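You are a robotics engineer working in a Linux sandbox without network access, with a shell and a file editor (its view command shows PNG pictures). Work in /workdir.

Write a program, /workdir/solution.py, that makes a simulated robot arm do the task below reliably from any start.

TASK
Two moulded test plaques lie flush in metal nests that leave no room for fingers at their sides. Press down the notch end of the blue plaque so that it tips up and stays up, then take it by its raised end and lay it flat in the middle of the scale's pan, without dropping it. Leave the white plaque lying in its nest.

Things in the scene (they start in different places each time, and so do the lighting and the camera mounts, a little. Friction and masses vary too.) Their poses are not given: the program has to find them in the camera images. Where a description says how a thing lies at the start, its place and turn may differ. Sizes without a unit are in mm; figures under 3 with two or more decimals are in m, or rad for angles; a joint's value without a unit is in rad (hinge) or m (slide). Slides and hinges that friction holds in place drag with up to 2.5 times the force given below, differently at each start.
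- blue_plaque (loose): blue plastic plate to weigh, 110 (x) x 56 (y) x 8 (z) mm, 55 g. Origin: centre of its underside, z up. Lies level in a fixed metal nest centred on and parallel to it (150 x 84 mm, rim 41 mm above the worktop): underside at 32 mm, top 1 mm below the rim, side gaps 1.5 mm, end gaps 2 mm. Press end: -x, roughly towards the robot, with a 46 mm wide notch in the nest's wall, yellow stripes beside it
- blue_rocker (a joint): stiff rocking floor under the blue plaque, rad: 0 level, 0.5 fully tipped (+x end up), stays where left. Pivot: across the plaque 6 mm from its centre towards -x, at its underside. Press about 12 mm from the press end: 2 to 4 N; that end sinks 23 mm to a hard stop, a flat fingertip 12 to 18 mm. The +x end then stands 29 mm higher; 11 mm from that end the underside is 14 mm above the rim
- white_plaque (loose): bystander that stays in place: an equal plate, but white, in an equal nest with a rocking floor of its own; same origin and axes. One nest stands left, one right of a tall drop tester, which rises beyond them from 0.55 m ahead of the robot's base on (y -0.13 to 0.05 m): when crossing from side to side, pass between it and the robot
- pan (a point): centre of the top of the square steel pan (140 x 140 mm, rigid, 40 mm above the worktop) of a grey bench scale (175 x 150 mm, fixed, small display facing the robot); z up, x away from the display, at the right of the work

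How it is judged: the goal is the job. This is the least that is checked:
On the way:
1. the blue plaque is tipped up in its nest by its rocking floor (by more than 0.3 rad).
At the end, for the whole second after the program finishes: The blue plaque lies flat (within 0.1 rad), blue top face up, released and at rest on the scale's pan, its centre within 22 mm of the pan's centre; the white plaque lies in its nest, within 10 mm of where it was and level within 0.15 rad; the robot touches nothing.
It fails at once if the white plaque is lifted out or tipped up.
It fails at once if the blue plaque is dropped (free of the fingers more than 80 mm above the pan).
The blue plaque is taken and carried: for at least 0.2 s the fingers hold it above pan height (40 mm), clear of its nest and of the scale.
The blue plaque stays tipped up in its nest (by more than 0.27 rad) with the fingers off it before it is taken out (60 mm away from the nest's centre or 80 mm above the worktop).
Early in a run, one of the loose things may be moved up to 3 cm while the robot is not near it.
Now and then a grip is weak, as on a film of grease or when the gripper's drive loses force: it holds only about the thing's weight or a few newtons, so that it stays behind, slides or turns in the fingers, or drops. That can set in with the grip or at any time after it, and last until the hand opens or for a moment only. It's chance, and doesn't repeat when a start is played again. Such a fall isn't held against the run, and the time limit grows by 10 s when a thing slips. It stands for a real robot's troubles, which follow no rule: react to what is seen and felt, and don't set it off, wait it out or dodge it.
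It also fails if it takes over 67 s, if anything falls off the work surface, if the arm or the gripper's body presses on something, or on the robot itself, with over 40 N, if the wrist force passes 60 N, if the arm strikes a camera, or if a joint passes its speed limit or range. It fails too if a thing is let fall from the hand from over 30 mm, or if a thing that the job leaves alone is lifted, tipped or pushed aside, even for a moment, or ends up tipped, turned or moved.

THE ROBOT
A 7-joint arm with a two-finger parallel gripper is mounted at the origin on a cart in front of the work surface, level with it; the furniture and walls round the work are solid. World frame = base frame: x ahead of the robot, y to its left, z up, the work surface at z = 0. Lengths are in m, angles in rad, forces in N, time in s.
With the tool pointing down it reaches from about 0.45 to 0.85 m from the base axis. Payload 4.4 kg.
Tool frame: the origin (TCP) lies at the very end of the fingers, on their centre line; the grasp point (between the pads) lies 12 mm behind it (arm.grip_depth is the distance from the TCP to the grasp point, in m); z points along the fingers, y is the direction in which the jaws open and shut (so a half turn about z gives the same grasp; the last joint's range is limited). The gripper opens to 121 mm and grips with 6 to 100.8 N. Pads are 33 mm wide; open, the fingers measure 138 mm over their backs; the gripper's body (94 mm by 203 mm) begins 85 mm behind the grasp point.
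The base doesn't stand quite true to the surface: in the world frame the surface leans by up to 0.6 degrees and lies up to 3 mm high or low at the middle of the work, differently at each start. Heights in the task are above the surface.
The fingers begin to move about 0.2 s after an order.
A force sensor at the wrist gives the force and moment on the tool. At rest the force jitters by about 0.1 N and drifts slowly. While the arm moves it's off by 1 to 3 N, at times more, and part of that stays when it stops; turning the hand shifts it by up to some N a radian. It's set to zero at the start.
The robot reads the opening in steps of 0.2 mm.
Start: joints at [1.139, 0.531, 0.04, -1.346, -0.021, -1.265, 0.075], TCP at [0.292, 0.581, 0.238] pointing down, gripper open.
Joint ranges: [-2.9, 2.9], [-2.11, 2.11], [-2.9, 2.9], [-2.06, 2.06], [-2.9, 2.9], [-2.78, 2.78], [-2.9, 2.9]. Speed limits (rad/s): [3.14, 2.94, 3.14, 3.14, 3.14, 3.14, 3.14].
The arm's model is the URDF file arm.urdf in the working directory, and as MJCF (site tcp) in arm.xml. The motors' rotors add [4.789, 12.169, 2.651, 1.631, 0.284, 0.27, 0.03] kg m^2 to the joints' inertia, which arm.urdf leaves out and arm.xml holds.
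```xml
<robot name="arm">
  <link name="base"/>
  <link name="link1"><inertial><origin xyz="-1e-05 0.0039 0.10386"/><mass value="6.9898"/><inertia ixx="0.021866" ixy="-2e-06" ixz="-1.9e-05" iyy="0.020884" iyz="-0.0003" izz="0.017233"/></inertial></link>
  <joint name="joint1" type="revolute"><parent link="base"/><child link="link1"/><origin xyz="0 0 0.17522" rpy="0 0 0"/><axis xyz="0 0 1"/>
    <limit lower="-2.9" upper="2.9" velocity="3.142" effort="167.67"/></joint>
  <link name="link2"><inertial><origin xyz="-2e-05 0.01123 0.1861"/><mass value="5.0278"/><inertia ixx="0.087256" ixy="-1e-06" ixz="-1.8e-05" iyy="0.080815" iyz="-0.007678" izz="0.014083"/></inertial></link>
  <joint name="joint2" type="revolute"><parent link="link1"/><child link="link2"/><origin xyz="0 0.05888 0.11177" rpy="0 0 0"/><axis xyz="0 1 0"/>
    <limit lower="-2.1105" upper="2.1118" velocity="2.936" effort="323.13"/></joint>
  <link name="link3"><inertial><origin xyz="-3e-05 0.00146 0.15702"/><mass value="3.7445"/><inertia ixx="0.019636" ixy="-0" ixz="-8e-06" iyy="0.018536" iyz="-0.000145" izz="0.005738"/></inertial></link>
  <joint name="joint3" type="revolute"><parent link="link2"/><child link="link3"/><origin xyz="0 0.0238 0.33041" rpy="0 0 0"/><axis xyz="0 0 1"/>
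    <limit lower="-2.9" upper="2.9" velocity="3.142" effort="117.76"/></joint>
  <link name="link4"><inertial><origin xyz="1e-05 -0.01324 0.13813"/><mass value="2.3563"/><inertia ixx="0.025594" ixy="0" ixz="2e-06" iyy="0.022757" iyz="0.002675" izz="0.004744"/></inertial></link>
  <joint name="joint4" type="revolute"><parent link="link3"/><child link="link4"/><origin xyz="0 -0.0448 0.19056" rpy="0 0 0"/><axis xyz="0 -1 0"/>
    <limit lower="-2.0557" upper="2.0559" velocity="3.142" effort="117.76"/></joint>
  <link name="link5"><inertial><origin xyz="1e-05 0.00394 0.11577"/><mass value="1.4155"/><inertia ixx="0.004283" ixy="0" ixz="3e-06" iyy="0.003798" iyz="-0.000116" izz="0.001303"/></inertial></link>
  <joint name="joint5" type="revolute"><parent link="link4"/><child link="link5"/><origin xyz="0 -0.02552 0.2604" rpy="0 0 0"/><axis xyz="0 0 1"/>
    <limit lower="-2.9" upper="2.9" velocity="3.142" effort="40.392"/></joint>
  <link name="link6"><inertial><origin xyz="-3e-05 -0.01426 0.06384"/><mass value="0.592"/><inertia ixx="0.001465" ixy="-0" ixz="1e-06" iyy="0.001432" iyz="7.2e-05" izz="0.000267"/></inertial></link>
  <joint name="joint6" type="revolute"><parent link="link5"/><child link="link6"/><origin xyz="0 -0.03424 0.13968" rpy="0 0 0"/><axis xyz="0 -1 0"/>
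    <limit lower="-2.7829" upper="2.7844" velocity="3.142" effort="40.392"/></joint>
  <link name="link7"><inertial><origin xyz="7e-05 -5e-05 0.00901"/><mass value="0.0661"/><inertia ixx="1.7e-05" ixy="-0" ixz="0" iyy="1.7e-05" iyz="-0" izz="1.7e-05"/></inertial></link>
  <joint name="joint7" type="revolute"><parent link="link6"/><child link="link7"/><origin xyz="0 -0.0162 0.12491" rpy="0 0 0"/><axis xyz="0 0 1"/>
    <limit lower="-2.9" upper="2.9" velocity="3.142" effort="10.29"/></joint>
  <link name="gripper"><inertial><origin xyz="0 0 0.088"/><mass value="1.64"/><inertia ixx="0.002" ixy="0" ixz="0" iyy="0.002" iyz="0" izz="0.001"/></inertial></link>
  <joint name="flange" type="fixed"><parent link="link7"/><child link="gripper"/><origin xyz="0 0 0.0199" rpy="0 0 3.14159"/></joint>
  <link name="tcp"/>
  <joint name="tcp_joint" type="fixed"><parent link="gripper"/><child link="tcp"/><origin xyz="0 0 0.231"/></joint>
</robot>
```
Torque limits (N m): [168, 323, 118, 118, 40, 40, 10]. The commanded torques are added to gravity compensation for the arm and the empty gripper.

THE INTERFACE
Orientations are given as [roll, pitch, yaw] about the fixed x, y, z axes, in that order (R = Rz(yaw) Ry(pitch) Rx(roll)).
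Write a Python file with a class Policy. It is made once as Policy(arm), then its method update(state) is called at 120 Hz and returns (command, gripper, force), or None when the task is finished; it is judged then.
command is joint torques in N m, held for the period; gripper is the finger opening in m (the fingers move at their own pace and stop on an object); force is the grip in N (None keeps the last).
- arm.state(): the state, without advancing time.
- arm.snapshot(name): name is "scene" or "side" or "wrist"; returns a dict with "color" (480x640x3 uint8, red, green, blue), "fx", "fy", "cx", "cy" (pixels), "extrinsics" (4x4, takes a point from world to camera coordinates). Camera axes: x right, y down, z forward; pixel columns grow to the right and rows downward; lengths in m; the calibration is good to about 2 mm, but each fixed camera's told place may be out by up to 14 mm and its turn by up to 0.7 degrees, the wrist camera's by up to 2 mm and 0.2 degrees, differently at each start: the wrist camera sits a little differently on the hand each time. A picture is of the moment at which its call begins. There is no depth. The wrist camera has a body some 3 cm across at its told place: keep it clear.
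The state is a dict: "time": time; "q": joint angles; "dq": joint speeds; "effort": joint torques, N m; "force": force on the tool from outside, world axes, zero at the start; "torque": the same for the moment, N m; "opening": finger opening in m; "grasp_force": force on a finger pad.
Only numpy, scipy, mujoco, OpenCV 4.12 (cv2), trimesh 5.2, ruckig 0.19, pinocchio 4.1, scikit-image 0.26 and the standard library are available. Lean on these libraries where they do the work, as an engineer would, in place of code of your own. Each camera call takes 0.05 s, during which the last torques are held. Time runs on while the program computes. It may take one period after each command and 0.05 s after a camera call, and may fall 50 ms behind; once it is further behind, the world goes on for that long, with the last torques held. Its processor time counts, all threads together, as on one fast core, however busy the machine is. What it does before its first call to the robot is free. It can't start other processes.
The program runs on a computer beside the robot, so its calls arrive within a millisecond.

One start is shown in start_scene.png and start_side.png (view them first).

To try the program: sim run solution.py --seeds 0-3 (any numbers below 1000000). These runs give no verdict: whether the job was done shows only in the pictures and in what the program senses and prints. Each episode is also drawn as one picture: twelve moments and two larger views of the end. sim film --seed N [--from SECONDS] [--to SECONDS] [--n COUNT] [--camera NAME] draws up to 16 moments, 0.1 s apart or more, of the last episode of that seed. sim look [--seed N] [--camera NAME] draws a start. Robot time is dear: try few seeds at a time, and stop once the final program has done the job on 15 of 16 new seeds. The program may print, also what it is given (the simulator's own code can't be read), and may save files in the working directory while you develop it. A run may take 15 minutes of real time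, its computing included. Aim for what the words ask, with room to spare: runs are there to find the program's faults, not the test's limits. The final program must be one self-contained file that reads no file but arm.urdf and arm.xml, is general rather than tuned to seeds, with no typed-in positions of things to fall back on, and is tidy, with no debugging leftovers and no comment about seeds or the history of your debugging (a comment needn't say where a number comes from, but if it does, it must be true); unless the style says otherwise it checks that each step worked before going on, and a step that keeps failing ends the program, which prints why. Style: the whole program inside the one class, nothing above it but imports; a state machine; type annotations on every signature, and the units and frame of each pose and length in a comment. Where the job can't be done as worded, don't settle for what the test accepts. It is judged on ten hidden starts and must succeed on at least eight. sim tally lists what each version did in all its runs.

View /workdir/start_scene.png

View /workdir/start_side.png

```bash
cd /workdir; ls -la; cat arm.xml; sim --help; sim run --help; sim look --help; sim film --help; nproc
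```

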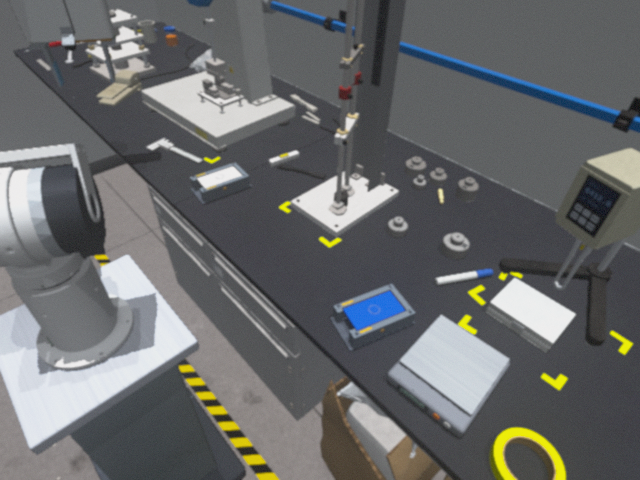

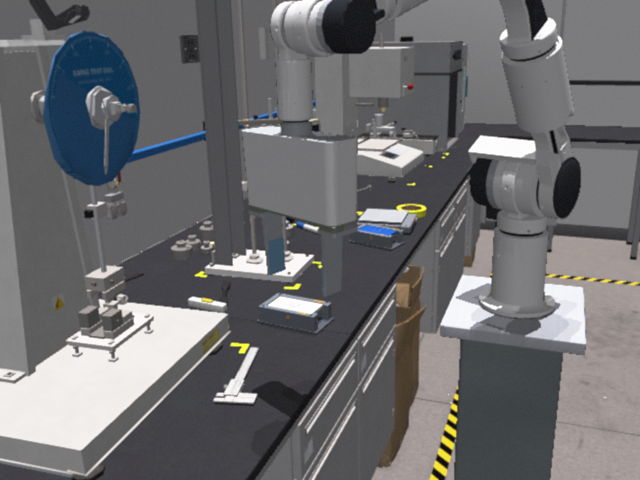

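```text
total 960
drwxr-xr-x  3 agent agent   4096 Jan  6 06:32 .
drwxr-xr-x 23 root  root    4096 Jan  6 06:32 ..
-rw-r--r--  1 agent agent   3484 Jan  1  1970 arm.urdf
-rw-r--r--  1 agent agent   2417 Jan  1  1970 arm.xml
drwxr-xr-x  2 agent agent   4096 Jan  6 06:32 pics
-rw-r--r--  1 agent agent 505047 Jan  1  1970 start_scene.png
-rw-r--r--  1 agent agent 454235 Jan  1  1970 start_side.png
<mujoco model="arm">
  <compiler angle="radian" eulerseq="XYZ"/>
  <worldbody>
    <body name="link1" pos="0 0 0.17522" euler="0 0 0">
      <joint name="joint1" axis="0 0 1" range="-2.9 2.9" armature="4.79"/>
      <inertial pos="-1e-05 0.0039 0.10386" mass="6.9898" fullinertia="0.021866 0.020884 0.017233 -2e-06 -1.9e-05 -0.0003"/>
      <body name="link2" pos="0 0.05888 0.11177" euler="0 0 0">
        <joint name="joint2" axis="0 1 0" range="-2.1105 2.1118" armature="12.2"/>
        <inertial pos="-2e-05 0.01123 0.1861" mass="5.0278" fullinertia="0.087256 0.080815 0.014083 -1e-06 -1.8e-05 -0.007678"/>
        <body name="link3" pos="0 0.0238 0.33041" euler="0 0 0">
          <joint name="joint3" axis="0 0 1" range="-2.9 2.9" armature="2.65"/>
          <inertial pos="-3e-05 0.00146 0.15702" mass="3.7445" fullinertia="0.019636 0.018536 0.005738 -0 -8e-06 -0.000145"/>
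          <body name="link4" pos="0 -0.0448 0.19056" euler="0 0 0">
            <joint name="joint4" axis="0 -1 0" range="-2.0557 2.0559" armature="1.63"/>
            <inertial pos="1e-05 -0.01324 0.13813" mass="2.3563" fullinertia="0.025594 0.022757 0.004744 0 2e-06 0.002675"/>
            <body name="link5" pos="0 -0.02552 0.2604" euler="0 0 0">
              <joint name="joint5" axis="0 0 1" range="-2.9 2.9" armature="0.284"/>
              <inertial pos="1e-05 0.00394 0.11577" mass="1.4155" fullinertia="0.004283 0.003798 0.001303 0 3e-06 -0.000116"/>
              <body name="link6" pos="0 -0.03424 0.13968" euler="0 0 0">
                <joint name="joint6" axis="0 -1 0" range="-2.7829 2.7844" armature="0.27"/>
                <inertial pos="-3e-05 -0.01426 0.06384" mass="0.592" fullinertia="0.001465 0.001432 0.000267 -0 1e-06 7.2e-05"/>
                <body name="link7" pos="0 -0.0162 0.12491" euler="0 0 0">
                  <joint name="joint7" axis="0 0 1" range="-2.9 2.9" armature="0.0303"/>
                  <inertial pos="7e-05 -5e-05 0.00901" mass="0.0661" fullinertia="1.7e-05 1.7e-05 1.7e-05 -0 0 -0"/>
                  <body name="gripper" pos="0 0 0.0199" euler="0 0 3.14159">
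                    <inertial pos="0 0 0.088" mass="1.64" diaginertia="0.002 0.002 0.001"/>
                    <site name="tcp" pos="0 0 0.231"/>
                  </body>
                </body>
              </body>
            </body>
          </body>
        </body>
      </body>
    </body>
  </worldbody>
</mujoco>usage: sim [-h] {run,look,film,tally} ...

positional arguments:
  {run,look,film,tally}

options:
  -h, --help            show this help message and exit
usage: sim run [-h] [--seeds SEEDS] [--film] program

positional arguments:
  program

options:
  -h, --help     show this help message and exit
  --seeds SEEDS
  --film
usage: sim look [-h] [--seed SEED] [--camera CAMERA]

options:
  -h, --help       show this help message and exit
  --seed SEED
  --camera CAMERA
usage: sim film [-h] [--seed SEED] [--from START] [--to STOP] [--n N]
                [--camera CAMERA]

options:
  -h, --help       show this help message and exit
  --seed SEED
  --from START
  --to STOP
  --n N
  --camera CAMERA
4
```

```bash
cd /workdir; for s in 1 2 3 4 5 6; do sim look --seed $s --camera scene; done; sim look --seed 1 --camera wrist; sim look --seed 1 --camera side; ls pics; cat arm.urdf | head -5; python -V
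```

```text
picture: /workdir/pics/look_1.png
picture: /workdir/pics/look_2.png
picture: /workdir/pics/look_3.png
picture: /workdir/pics/look_4.png
picture: /workdir/pics/look_5.png
picture: /workdir/pics/look_6.png
picture: /workdir/pics/look_7.png
picture: /workdir/pics/look_8.png
look_1.png
look_2.png
look_3.png
look_4.png
look_5.png
look_6.png
look_7.png
look_8.png
<robot name="arm">
  <link name="base"/>
  <link name="link1"><inertial><origin xyz="-1e-05 0.0039 0.10386"/><mass value="6.9898"/><inertia ixx="0.021866" ixy="-2e-06" ixz="-1.9e-05" iyy="0.020884" iyz="-0.0003" izz="0.017233"/></inertial></link>
  <joint name="joint1" type="revolute"><parent link="base"/><child link="link1"/><origin xyz="0 0 0.17522" rpy="0 0 0"/><axis xyz="0 0 1"/>
    <limit lower="-2.9" upper="2.9" velocity="3.142" effort="167.67"/></joint>
Python 3.13.15
```

```bash
cd /workdir; python -c "
import cv2,numpy as np
I=[cv2.imread(f'pics/look_{i}.png') for i in range(1,9)]
print([i.shape for i in I])
cv2.imwrite('m.png',np.vstack([np.hstack(I[0:3]),np.hstack(I[3:6])]))
cv2.imwrite('m2.png',np.hstack(I[6:8]))"
```

View /workdir/m.png

View /workdir/m2.png

```text
[(480, 640, 3), (480, 640, 3), (480, 640, 3), (480, 640, 3), (480, 640, 3), (480, 640, 3), (480, 640, 3), (480, 640, 3)]
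```

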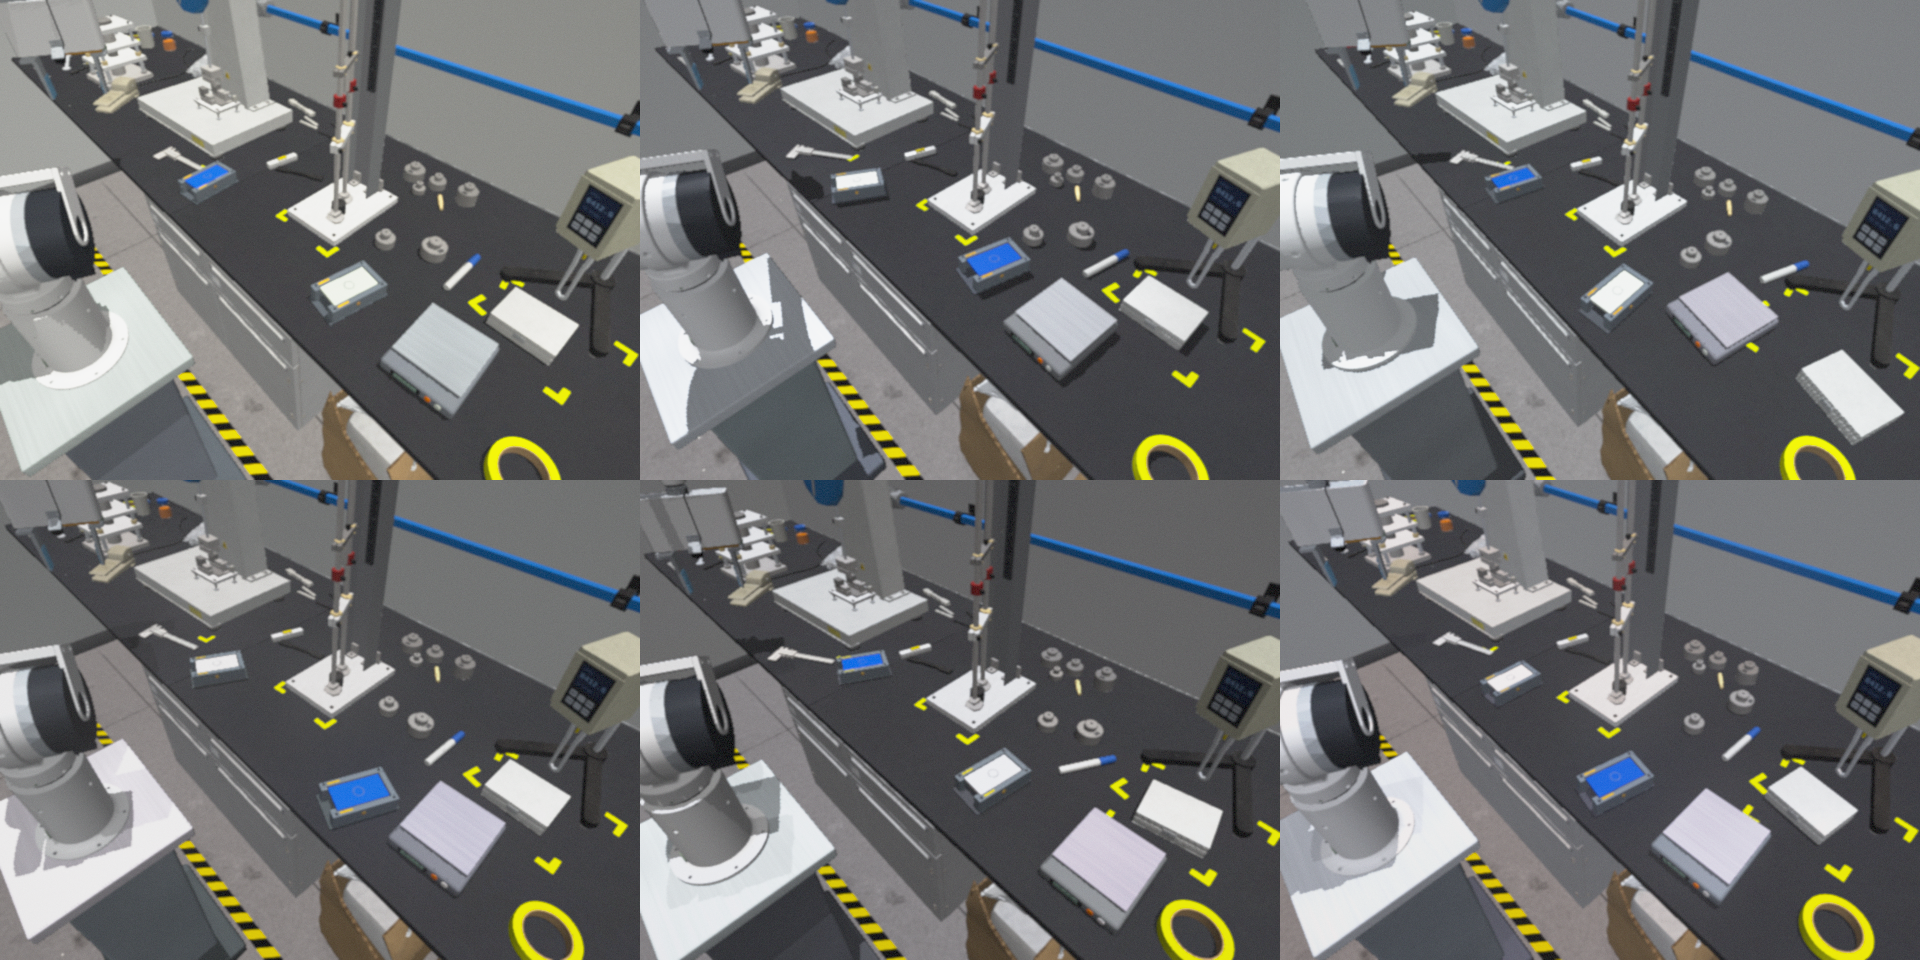

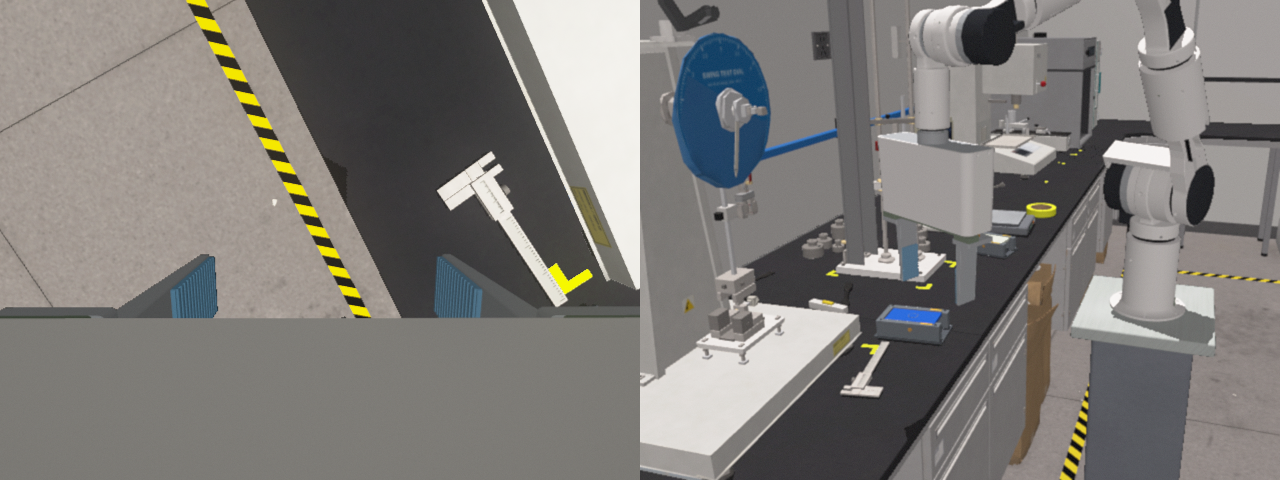

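```bash
cd /workdir; mkdir -p data; cat > probe.py <<'E'
import numpy as np, pickle, time, os
class Policy:
    def __init__(s, arm):
        s.arm=arm; s.n=0
    def update(s, st):
        s.n+=1
        if s.n==1:
            d={n:s.arm.snapshot(n) for n in ('scene','side','wrist')}
            d['state']=st
            pickle.dump(d,open(f'/workdir/data/p{len(os.listdir("/workdir/data")):02d}.pkl','wb'))
            print(st, [a for a in dir(s.arm) if a[0]!='_'], s.arm.grip_depth)
            return np.zeros(7),0.12,20
        return None
E
sim run probe.py --seeds 0-2; ls data; python -c "
import pickle,numpy as np,mujoco
np.set_printoptions(precision=4,suppress=True)
m=mujoco.MjModel.from_xml_path('arm.xml');D=mujoco.MjData(m)
for i in range(3):
  d=pickle.load(open(f'data/p{i:02d}.pkl','rb'))
  D.qpos[:]=d['state']['q'];mujoco.mj_forward(m,D)
  T=np.eye(4);T[:3,:3]=D.site_xmat[0].reshape(3,3);T[:3,3]=D.site_xpos[0];print(T)
  for n in ('scene','side','wrist'):
    c=d[n];print(n,c['fx'],c['fy'],c['cx'],c['cy']);print(np.linalg.inv(c['extrinsics']))
  print(np.linalg.inv(T)@np.linalg.inv(c['extrinsics']))
"
```

```text
seed 0: ran (1.46 s)
  peaks (forces smoothed over 0.04 s; joint_speed as a share of its limit): {'wrist_N': 0.03, 'joint_speed': 0.0}
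  printed:
    {'time': 0.0, 'q': array([ 1.13928479,  0.5318694 ,  0.04039848, -1.34647357, -0.02127697,
           -1.26504363,  0.07543309]), 'dq': array([-0.00347071, -0.00143876, -0.00286139, -0.00011274,  0.00162963,
            0.00531658,  0.00052411]), 'effort': array([-1.57293417e-01, -4.65378704e+01, -2.18112464e+00,  1.66738511e+01,
           -1.04763586e+00, -3.82915695e-02,  6.79573544e-02]), 'force': array([0., 0., 0.]), 'torque': array([-0.00393644, -0.00254623, -0.00592103]), 'grasp_force': 0.0, 'opening': 0.1211} ['MotionError', 'grip_depth', 'snapshot', 'state'] 0.0115
seed 1: ran (1.46 s)
  peaks (forces smoothed over 0.04 s; joint_speed as a share of its limit): {'wrist_N': 0.03, 'joint_speed': 0.0}
  printed:
    {'time': 0.0, 'q': array([ 1.13931426,  0.53188302,  0.04037125, -1.34649765, -0.02126825,
           -1.26499481,  0.07539127]), 'dq': array([-0.00296659, -0.00015813,  0.00371762,  0.00286839,  0.00206243,
            0.00270261,  0.00151442]), 'effort': array([-4.36494229e-01, -4.60977635e+01, -2.20567448e+00,  1.68458783e+01,
           -1.00540327e+00,  2.72296979e-02,  6.67770861e-02]), 'force': array([0., 0., 0.]), 'torque': array([ 0.00584293, -0.01336835,  0.00395516]), 'grasp_force': 0.0, 'opening': 0.1211} ['MotionError', 'grip_depth', 'snapshot', 'state'] 0.0115
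seed 2: ran (1.46 s)
  peaks (forces smoothed over 0.04 s; joint_speed as a share of its limit): {'wrist_N': 0.04, 'joint_speed': 0.0}
  printed:
    {'time': 0.0, 'q': array([ 1.13933249,  0.53189074,  0.04038256, -1.34647481, -0.02129509,
           -1.26496894,  0.0754055 ]), 'dq': array([ 0.00212627,  0.00121735,  0.00206083, -0.00262625,  0.00163698,
            0.0009391 ,  0.00044853]), 'effort': array([-8.88988441e-02, -4.66153411e+01, -2.24105759e+00,  1.66538517e+01,
           -1.02153590e+00, -4.19062704e-02, -1.19462670e-02]), 'force': array([0., 0., 0.]), 'torque': array([ 0.00147152,  0.00767702, -0.00418119]), 'grasp_force': 0.0, 'opening': 0.1211} ['MotionError', 'grip_depth', 'snapshot', 'state'] 0.0115
seed 0 drawn, picture: /workdir/pics/film_3_0.png
seed 1 drawn, picture: /workdir/pics/film_3_1.png
seed 2 drawn, picture: /workdir/pics/film_3_2.png
3 run
p00.pkl
p01.pkl
p02.pkl
[[ 0.449   0.8935 -0.0007  0.2917]
 [ 0.8935 -0.449  -0.0012  0.5805]
 [-0.0013 -0.0001 -1.      0.2378]
 [ 0.      0.      0.      1.    ]]
scene 414.2120057044696 414.2120057044696 315.7845923925918 233.6217497277184
[[ 0.7459 -0.4489  0.492   0.0129]
 [-0.666  -0.4971  0.5562 -0.661 ]
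 [-0.005  -0.7426 -0.6697  0.6959]
 [ 0.      0.      0.      1.    ]]
side 644.4157616780012 644.4157616780012 333.51456532306014 241.51651761083798
[[-0.9413 -0.0778  0.3284 -0.0566]
 [-0.3358  0.3124 -0.8886  1.4288]
 [-0.0335 -0.9468 -0.3202  0.6282]
 [ 0.      0.      0.      1.    ]]
wrist 396.23024169891943 396.23024169891943 323.7396782944354 240.73637555260225
[[ 0.8934 -0.4395 -0.0928  0.3195]
 [-0.4492 -0.8741 -0.1849  0.6427]
 [ 0.0002  0.2069 -0.9784  0.4486]
 [ 0.      0.      0.      1.    ]]
[[-0.0002 -0.9786 -0.2056  0.0677]
 [ 1.     -0.0003  0.0002 -0.0031]
 [-0.0003 -0.2056  0.9786 -0.2109]
 [ 0.      0.      0.      1.    ]]
[[ 0.449   0.8935 -0.0007  0.2917]
 [ 0.8935 -0.449  -0.0012  0.5805]
 [-0.0014 -0.0001 -1.      0.2378]
 [ 0.      0.      0.      1.    ]]
scene 414.2120057044696 414.2120057044696 315.7845923925918 233.6217497277184
[[ 0.7417 -0.4553  0.4926  0.0468]
 [-0.6707 -0.4923  0.5549 -0.6412]
 [-0.0101 -0.7419 -0.6705  0.6992]
 [ 0.      0.      0.      1.    ]]
side 644.4157616780012 644.4157616780012 333.51456532306014 241.51651761083798
[[-0.948  -0.1056  0.3002 -0.0576]
 [-0.3182  0.3034 -0.8982  1.4336]
 [ 0.0037 -0.947  -0.3212  0.626 ]
 [ 0.      0.      0.      1.    ]]
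wrist 396.23024169891943 396.23024169891943 323.7396782944354 240.73637555260225
[[ 0.8934 -0.4395 -0.0928  0.3195]
 [-0.4492 -0.8741 -0.1849  0.6427]
 [ 0.0002  0.2069 -0.9784  0.4486]
 [ 0.      0.      0.      1.    ]]
[[-0.0002 -0.9786 -0.2056  0.0678]
 [ 1.     -0.0002  0.0002 -0.0031]
 [-0.0003 -0.2056  0.9786 -0.2109]
 [ 0.      0.      0.      1.    ]]
[[ 0.449   0.8935 -0.0007  0.2917]
 [ 0.8935 -0.449  -0.0012  0.5805]
 [-0.0014 -0.0001 -1.      0.2378]
 [ 0.      0.      0.      1.    ]]
scene 414.2120057044696 414.2120057044696 315.7845923925918 233.6217497277184
[[ 0.7356 -0.4734  0.4845  0.0215]
 [-0.6765 -0.4763  0.5617 -0.6662]
 [-0.0352 -0.741  -0.6706  0.7001]
 [ 0.      0.      0.      1.    ]]
side 644.4157616780012 644.4157616780012 333.51456532306014 241.51651761083798
[[-0.9427 -0.0945  0.32   -0.0805]
 [-0.3334  0.2999 -0.8938  1.4257]
 [-0.0115 -0.9493 -0.3143  0.6098]
 [ 0.      0.      0.      1.    ]]
wrist 396.23024169891943 396.23024169891943 323.7396782944354 240.73637555260225
[[ 0.8934 -0.4395 -0.0928  0.3195]
 [-0.4492 -0.8741 -0.1849  0.6427]
 [ 0.0002  0.2069 -0.9784  0.4486]
 [ 0.      0.      0.      1.    ]]
[[-0.0002 -0.9786 -0.2056  0.0678]
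 [ 1.     -0.0002  0.0002 -0.0031]
 [-0.0003 -0.2056  0.9786 -0.2109]
 [ 0.      0.      0.      1.    ]]
```

```bash
cd /workdir; cat > geo.py <<'E'
import pickle,numpy as np,cv2
def bp(c,uv,z):
    T=np.linalg.inv(c['extrinsics']);uv=np.atleast_2d(uv).astype(float)
    d=np.c_[(uv[:,0]-c['cx'])/c['fx'],(uv[:,1]-c['cy'])/c['fy'],np.ones(len(uv))]@T[:3,:3].T
    return T[:3,3]+d*((z-T[2,3])/d[:,2])[:,None]
def ortho(c,z,x0=0.2,x1=1.0,y0=-0.9,y1=0.7,r=0.002):
    X,Y=np.meshgrid(np.arange(x1,x0,-r),np.arange(y1,y0,-r),indexing='ij')
    P=np.stack([X,Y,np.full_like(X,z)],-1)@c['extrinsics'][:3,:3].T+c['extrinsics'][:3,3]
    return cv2.remap(c['color'],(P[...,0]/P[...,2]*c['fx']+c['cx']).astype('f4'),(P[...,1]/P[...,2]*c['fy']+c['cy']).astype('f4'),cv2.INTER_LINEAR)
E
python -c "
from geo import *
o=[]
for i in range(3):
  d=pickle.load(open(f'data/p{i:02d}.pkl','rb'))
  im=ortho(d['scene'],0.04)[...,::-1].copy()
  for x in np.arange(0.3,1,0.1): cv2.putText(im,'%.1f'%x,(0,int((1-x)/.002)),0,.4,(0,0,255))
  for y in np.arange(-.8,.7,0.1): cv2.putText(im,'|%.1f'%y,(int((.7-y)/.002),390),0,.4,(0,0,255))
  o.append(im)
cv2.imwrite('m.png',np.vstack(o))
cv2.imwrite('m2.png',cv2.resize(d['wrist']['color'][...,::-1],None,fx=2,fy=2))
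"
```

View /workdir/m.png

View /workdir/pics/film_3_0.png

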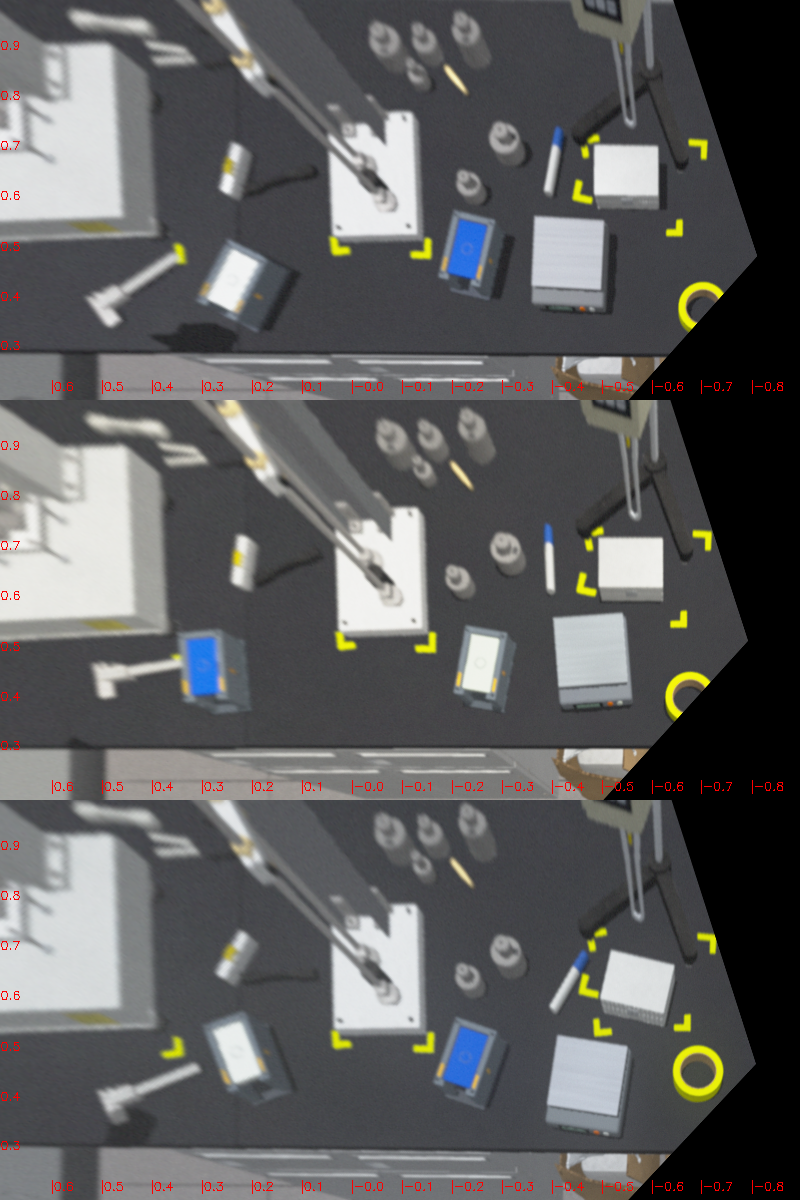

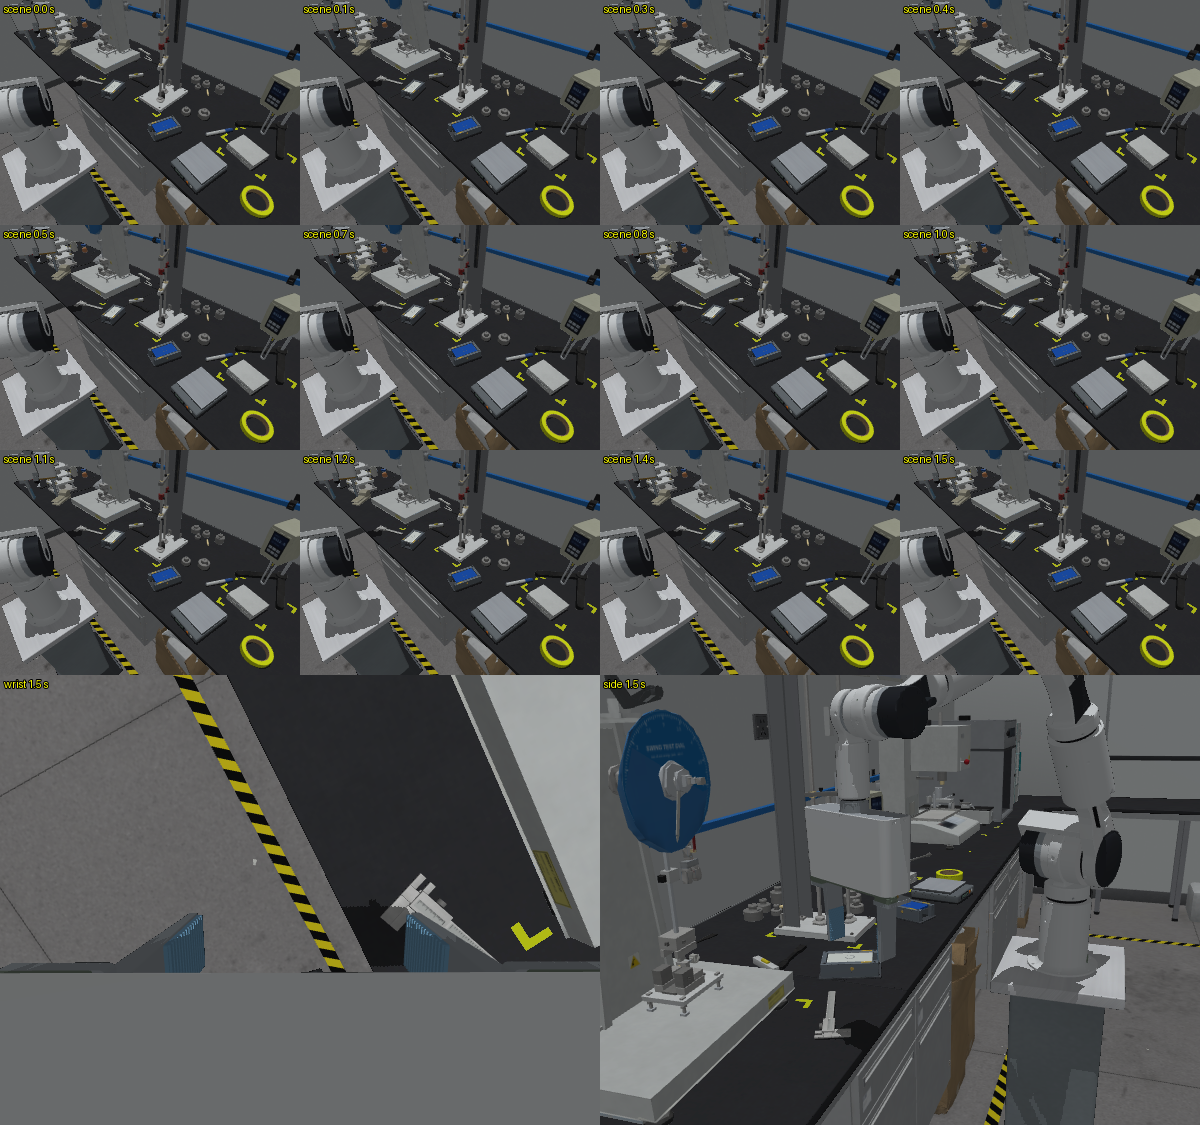

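```bash
cd /workdir; cat > kin.py <<'E'
import numpy as np,mujoco
from scipy.spatial.transform import Rotation as Ro
np.set_printoptions(precision=3,suppress=True,linewidth=150)
m=mujoco.MjModel.from_xml_path('arm.xml');D=mujoco.MjData(m)
def hand(y,t): return Ro.from_euler('ZY',[y,t]).as_matrix()@np.diag([1,-1,-1.])
def ik(p,R):
    q=np.array([np.arctan2(p[1],p[0]),.5,0,-1.6,0,-1.1,0]);J=np.zeros((6,7))
    for i in range(100):
        D.qpos[:]=q;mujoco.mj_kinematics(m,D);mujoco.mj_comPos(m,D);mujoco.mj_jacSite(m,D,J[:3],J[3:],0)
        e=np.r_[p-D.site_xpos[0],Ro.from_matrix(R@D.site_xmat[0].reshape(3,3).T).as_rotvec()]
        d=np.linalg.solve(np.vstack([J,np.eye(7)[2]]),np.r_[e,-q[2]]);q=q+d*min(1,.3/abs(d).max())
    return q,np.linalg.norm(e)
if __name__=='__main__':
  for r in (.40,.44,.48,.52,.56,.6):
    for z in (.025,.06,.13):
        print(r,z,[round(ik(np.array([r,0,z]),hand(0,t))[0][3],2).item() for t in (-.5,-.3,-.15,0,.15,.3,.5)])
  print(ik(np.array([.5,-.42,.04]),hand(.7,.5)))
E
python kin.py
```

```text
0.4 0.025 [-2.7, -2.47, -2.39, -2.24, -2.1, -1.97, -1.79]
0.4 0.06 [-2.65, -2.59, -2.36, -2.22, -2.08, -1.95, -1.77]
0.4 0.13 [-2.67, -2.42, -2.27, -2.14, -2.01, -1.89, -1.73]
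0.44 0.025 [-2.6, -2.46, -2.29, -2.14, -2.0, -1.86, -1.67]
0.44 0.06 [-2.55, -2.44, -2.26, -2.12, -1.98, -1.84, -1.66]
0.44 0.13 [-2.58, -2.33, -2.19, -2.05, -1.91, -1.78, -1.61]
0.48 0.025 [-2.49, -2.36, -2.19, -2.04, -1.89, -1.75, -1.55]
0.48 0.06 [-2.45, -2.33, -2.17, -2.02, -1.87, -1.73, -1.53]
0.48 0.13 [-2.49, -2.24, -2.09, -1.95, -1.81, -1.67, -1.49]
0.52 0.025 [-2.39, -2.27, -2.09, -1.94, -1.78, -1.63, -1.42]
0.52 0.06 [-2.34, -2.22, -2.07, -1.91, -1.76, -1.61, -1.4]
0.52 0.13 [-2.39, -2.15, -2.0, -1.85, -1.7, -1.55, -1.36]
0.56 0.025 [-2.29, -2.15, -1.99, -1.83, -1.67, -1.5, -1.28]
0.56 0.06 [-2.25, -2.12, -1.96, -1.81, -1.65, -1.48, -1.26]
0.56 0.13 [-2.32, -2.05, -1.9, -1.74, -1.59, -1.43, -1.21]
0.6 0.025 [-2.17, -2.04, -1.88, -1.72, -1.55, -1.37, -1.12]
0.6 0.06 [-2.16, -2.02, -1.86, -1.69, -1.53, -1.35, -1.1]
0.6 0.13 [-2.19, -1.95, -1.79, -1.63, -1.46, -1.29, -1.05]
(array([-0.399,  0.865,  0.   , -1.455, -0.495, -1.117, -0.812]), np.float64(4.216875704622538e-16))
```

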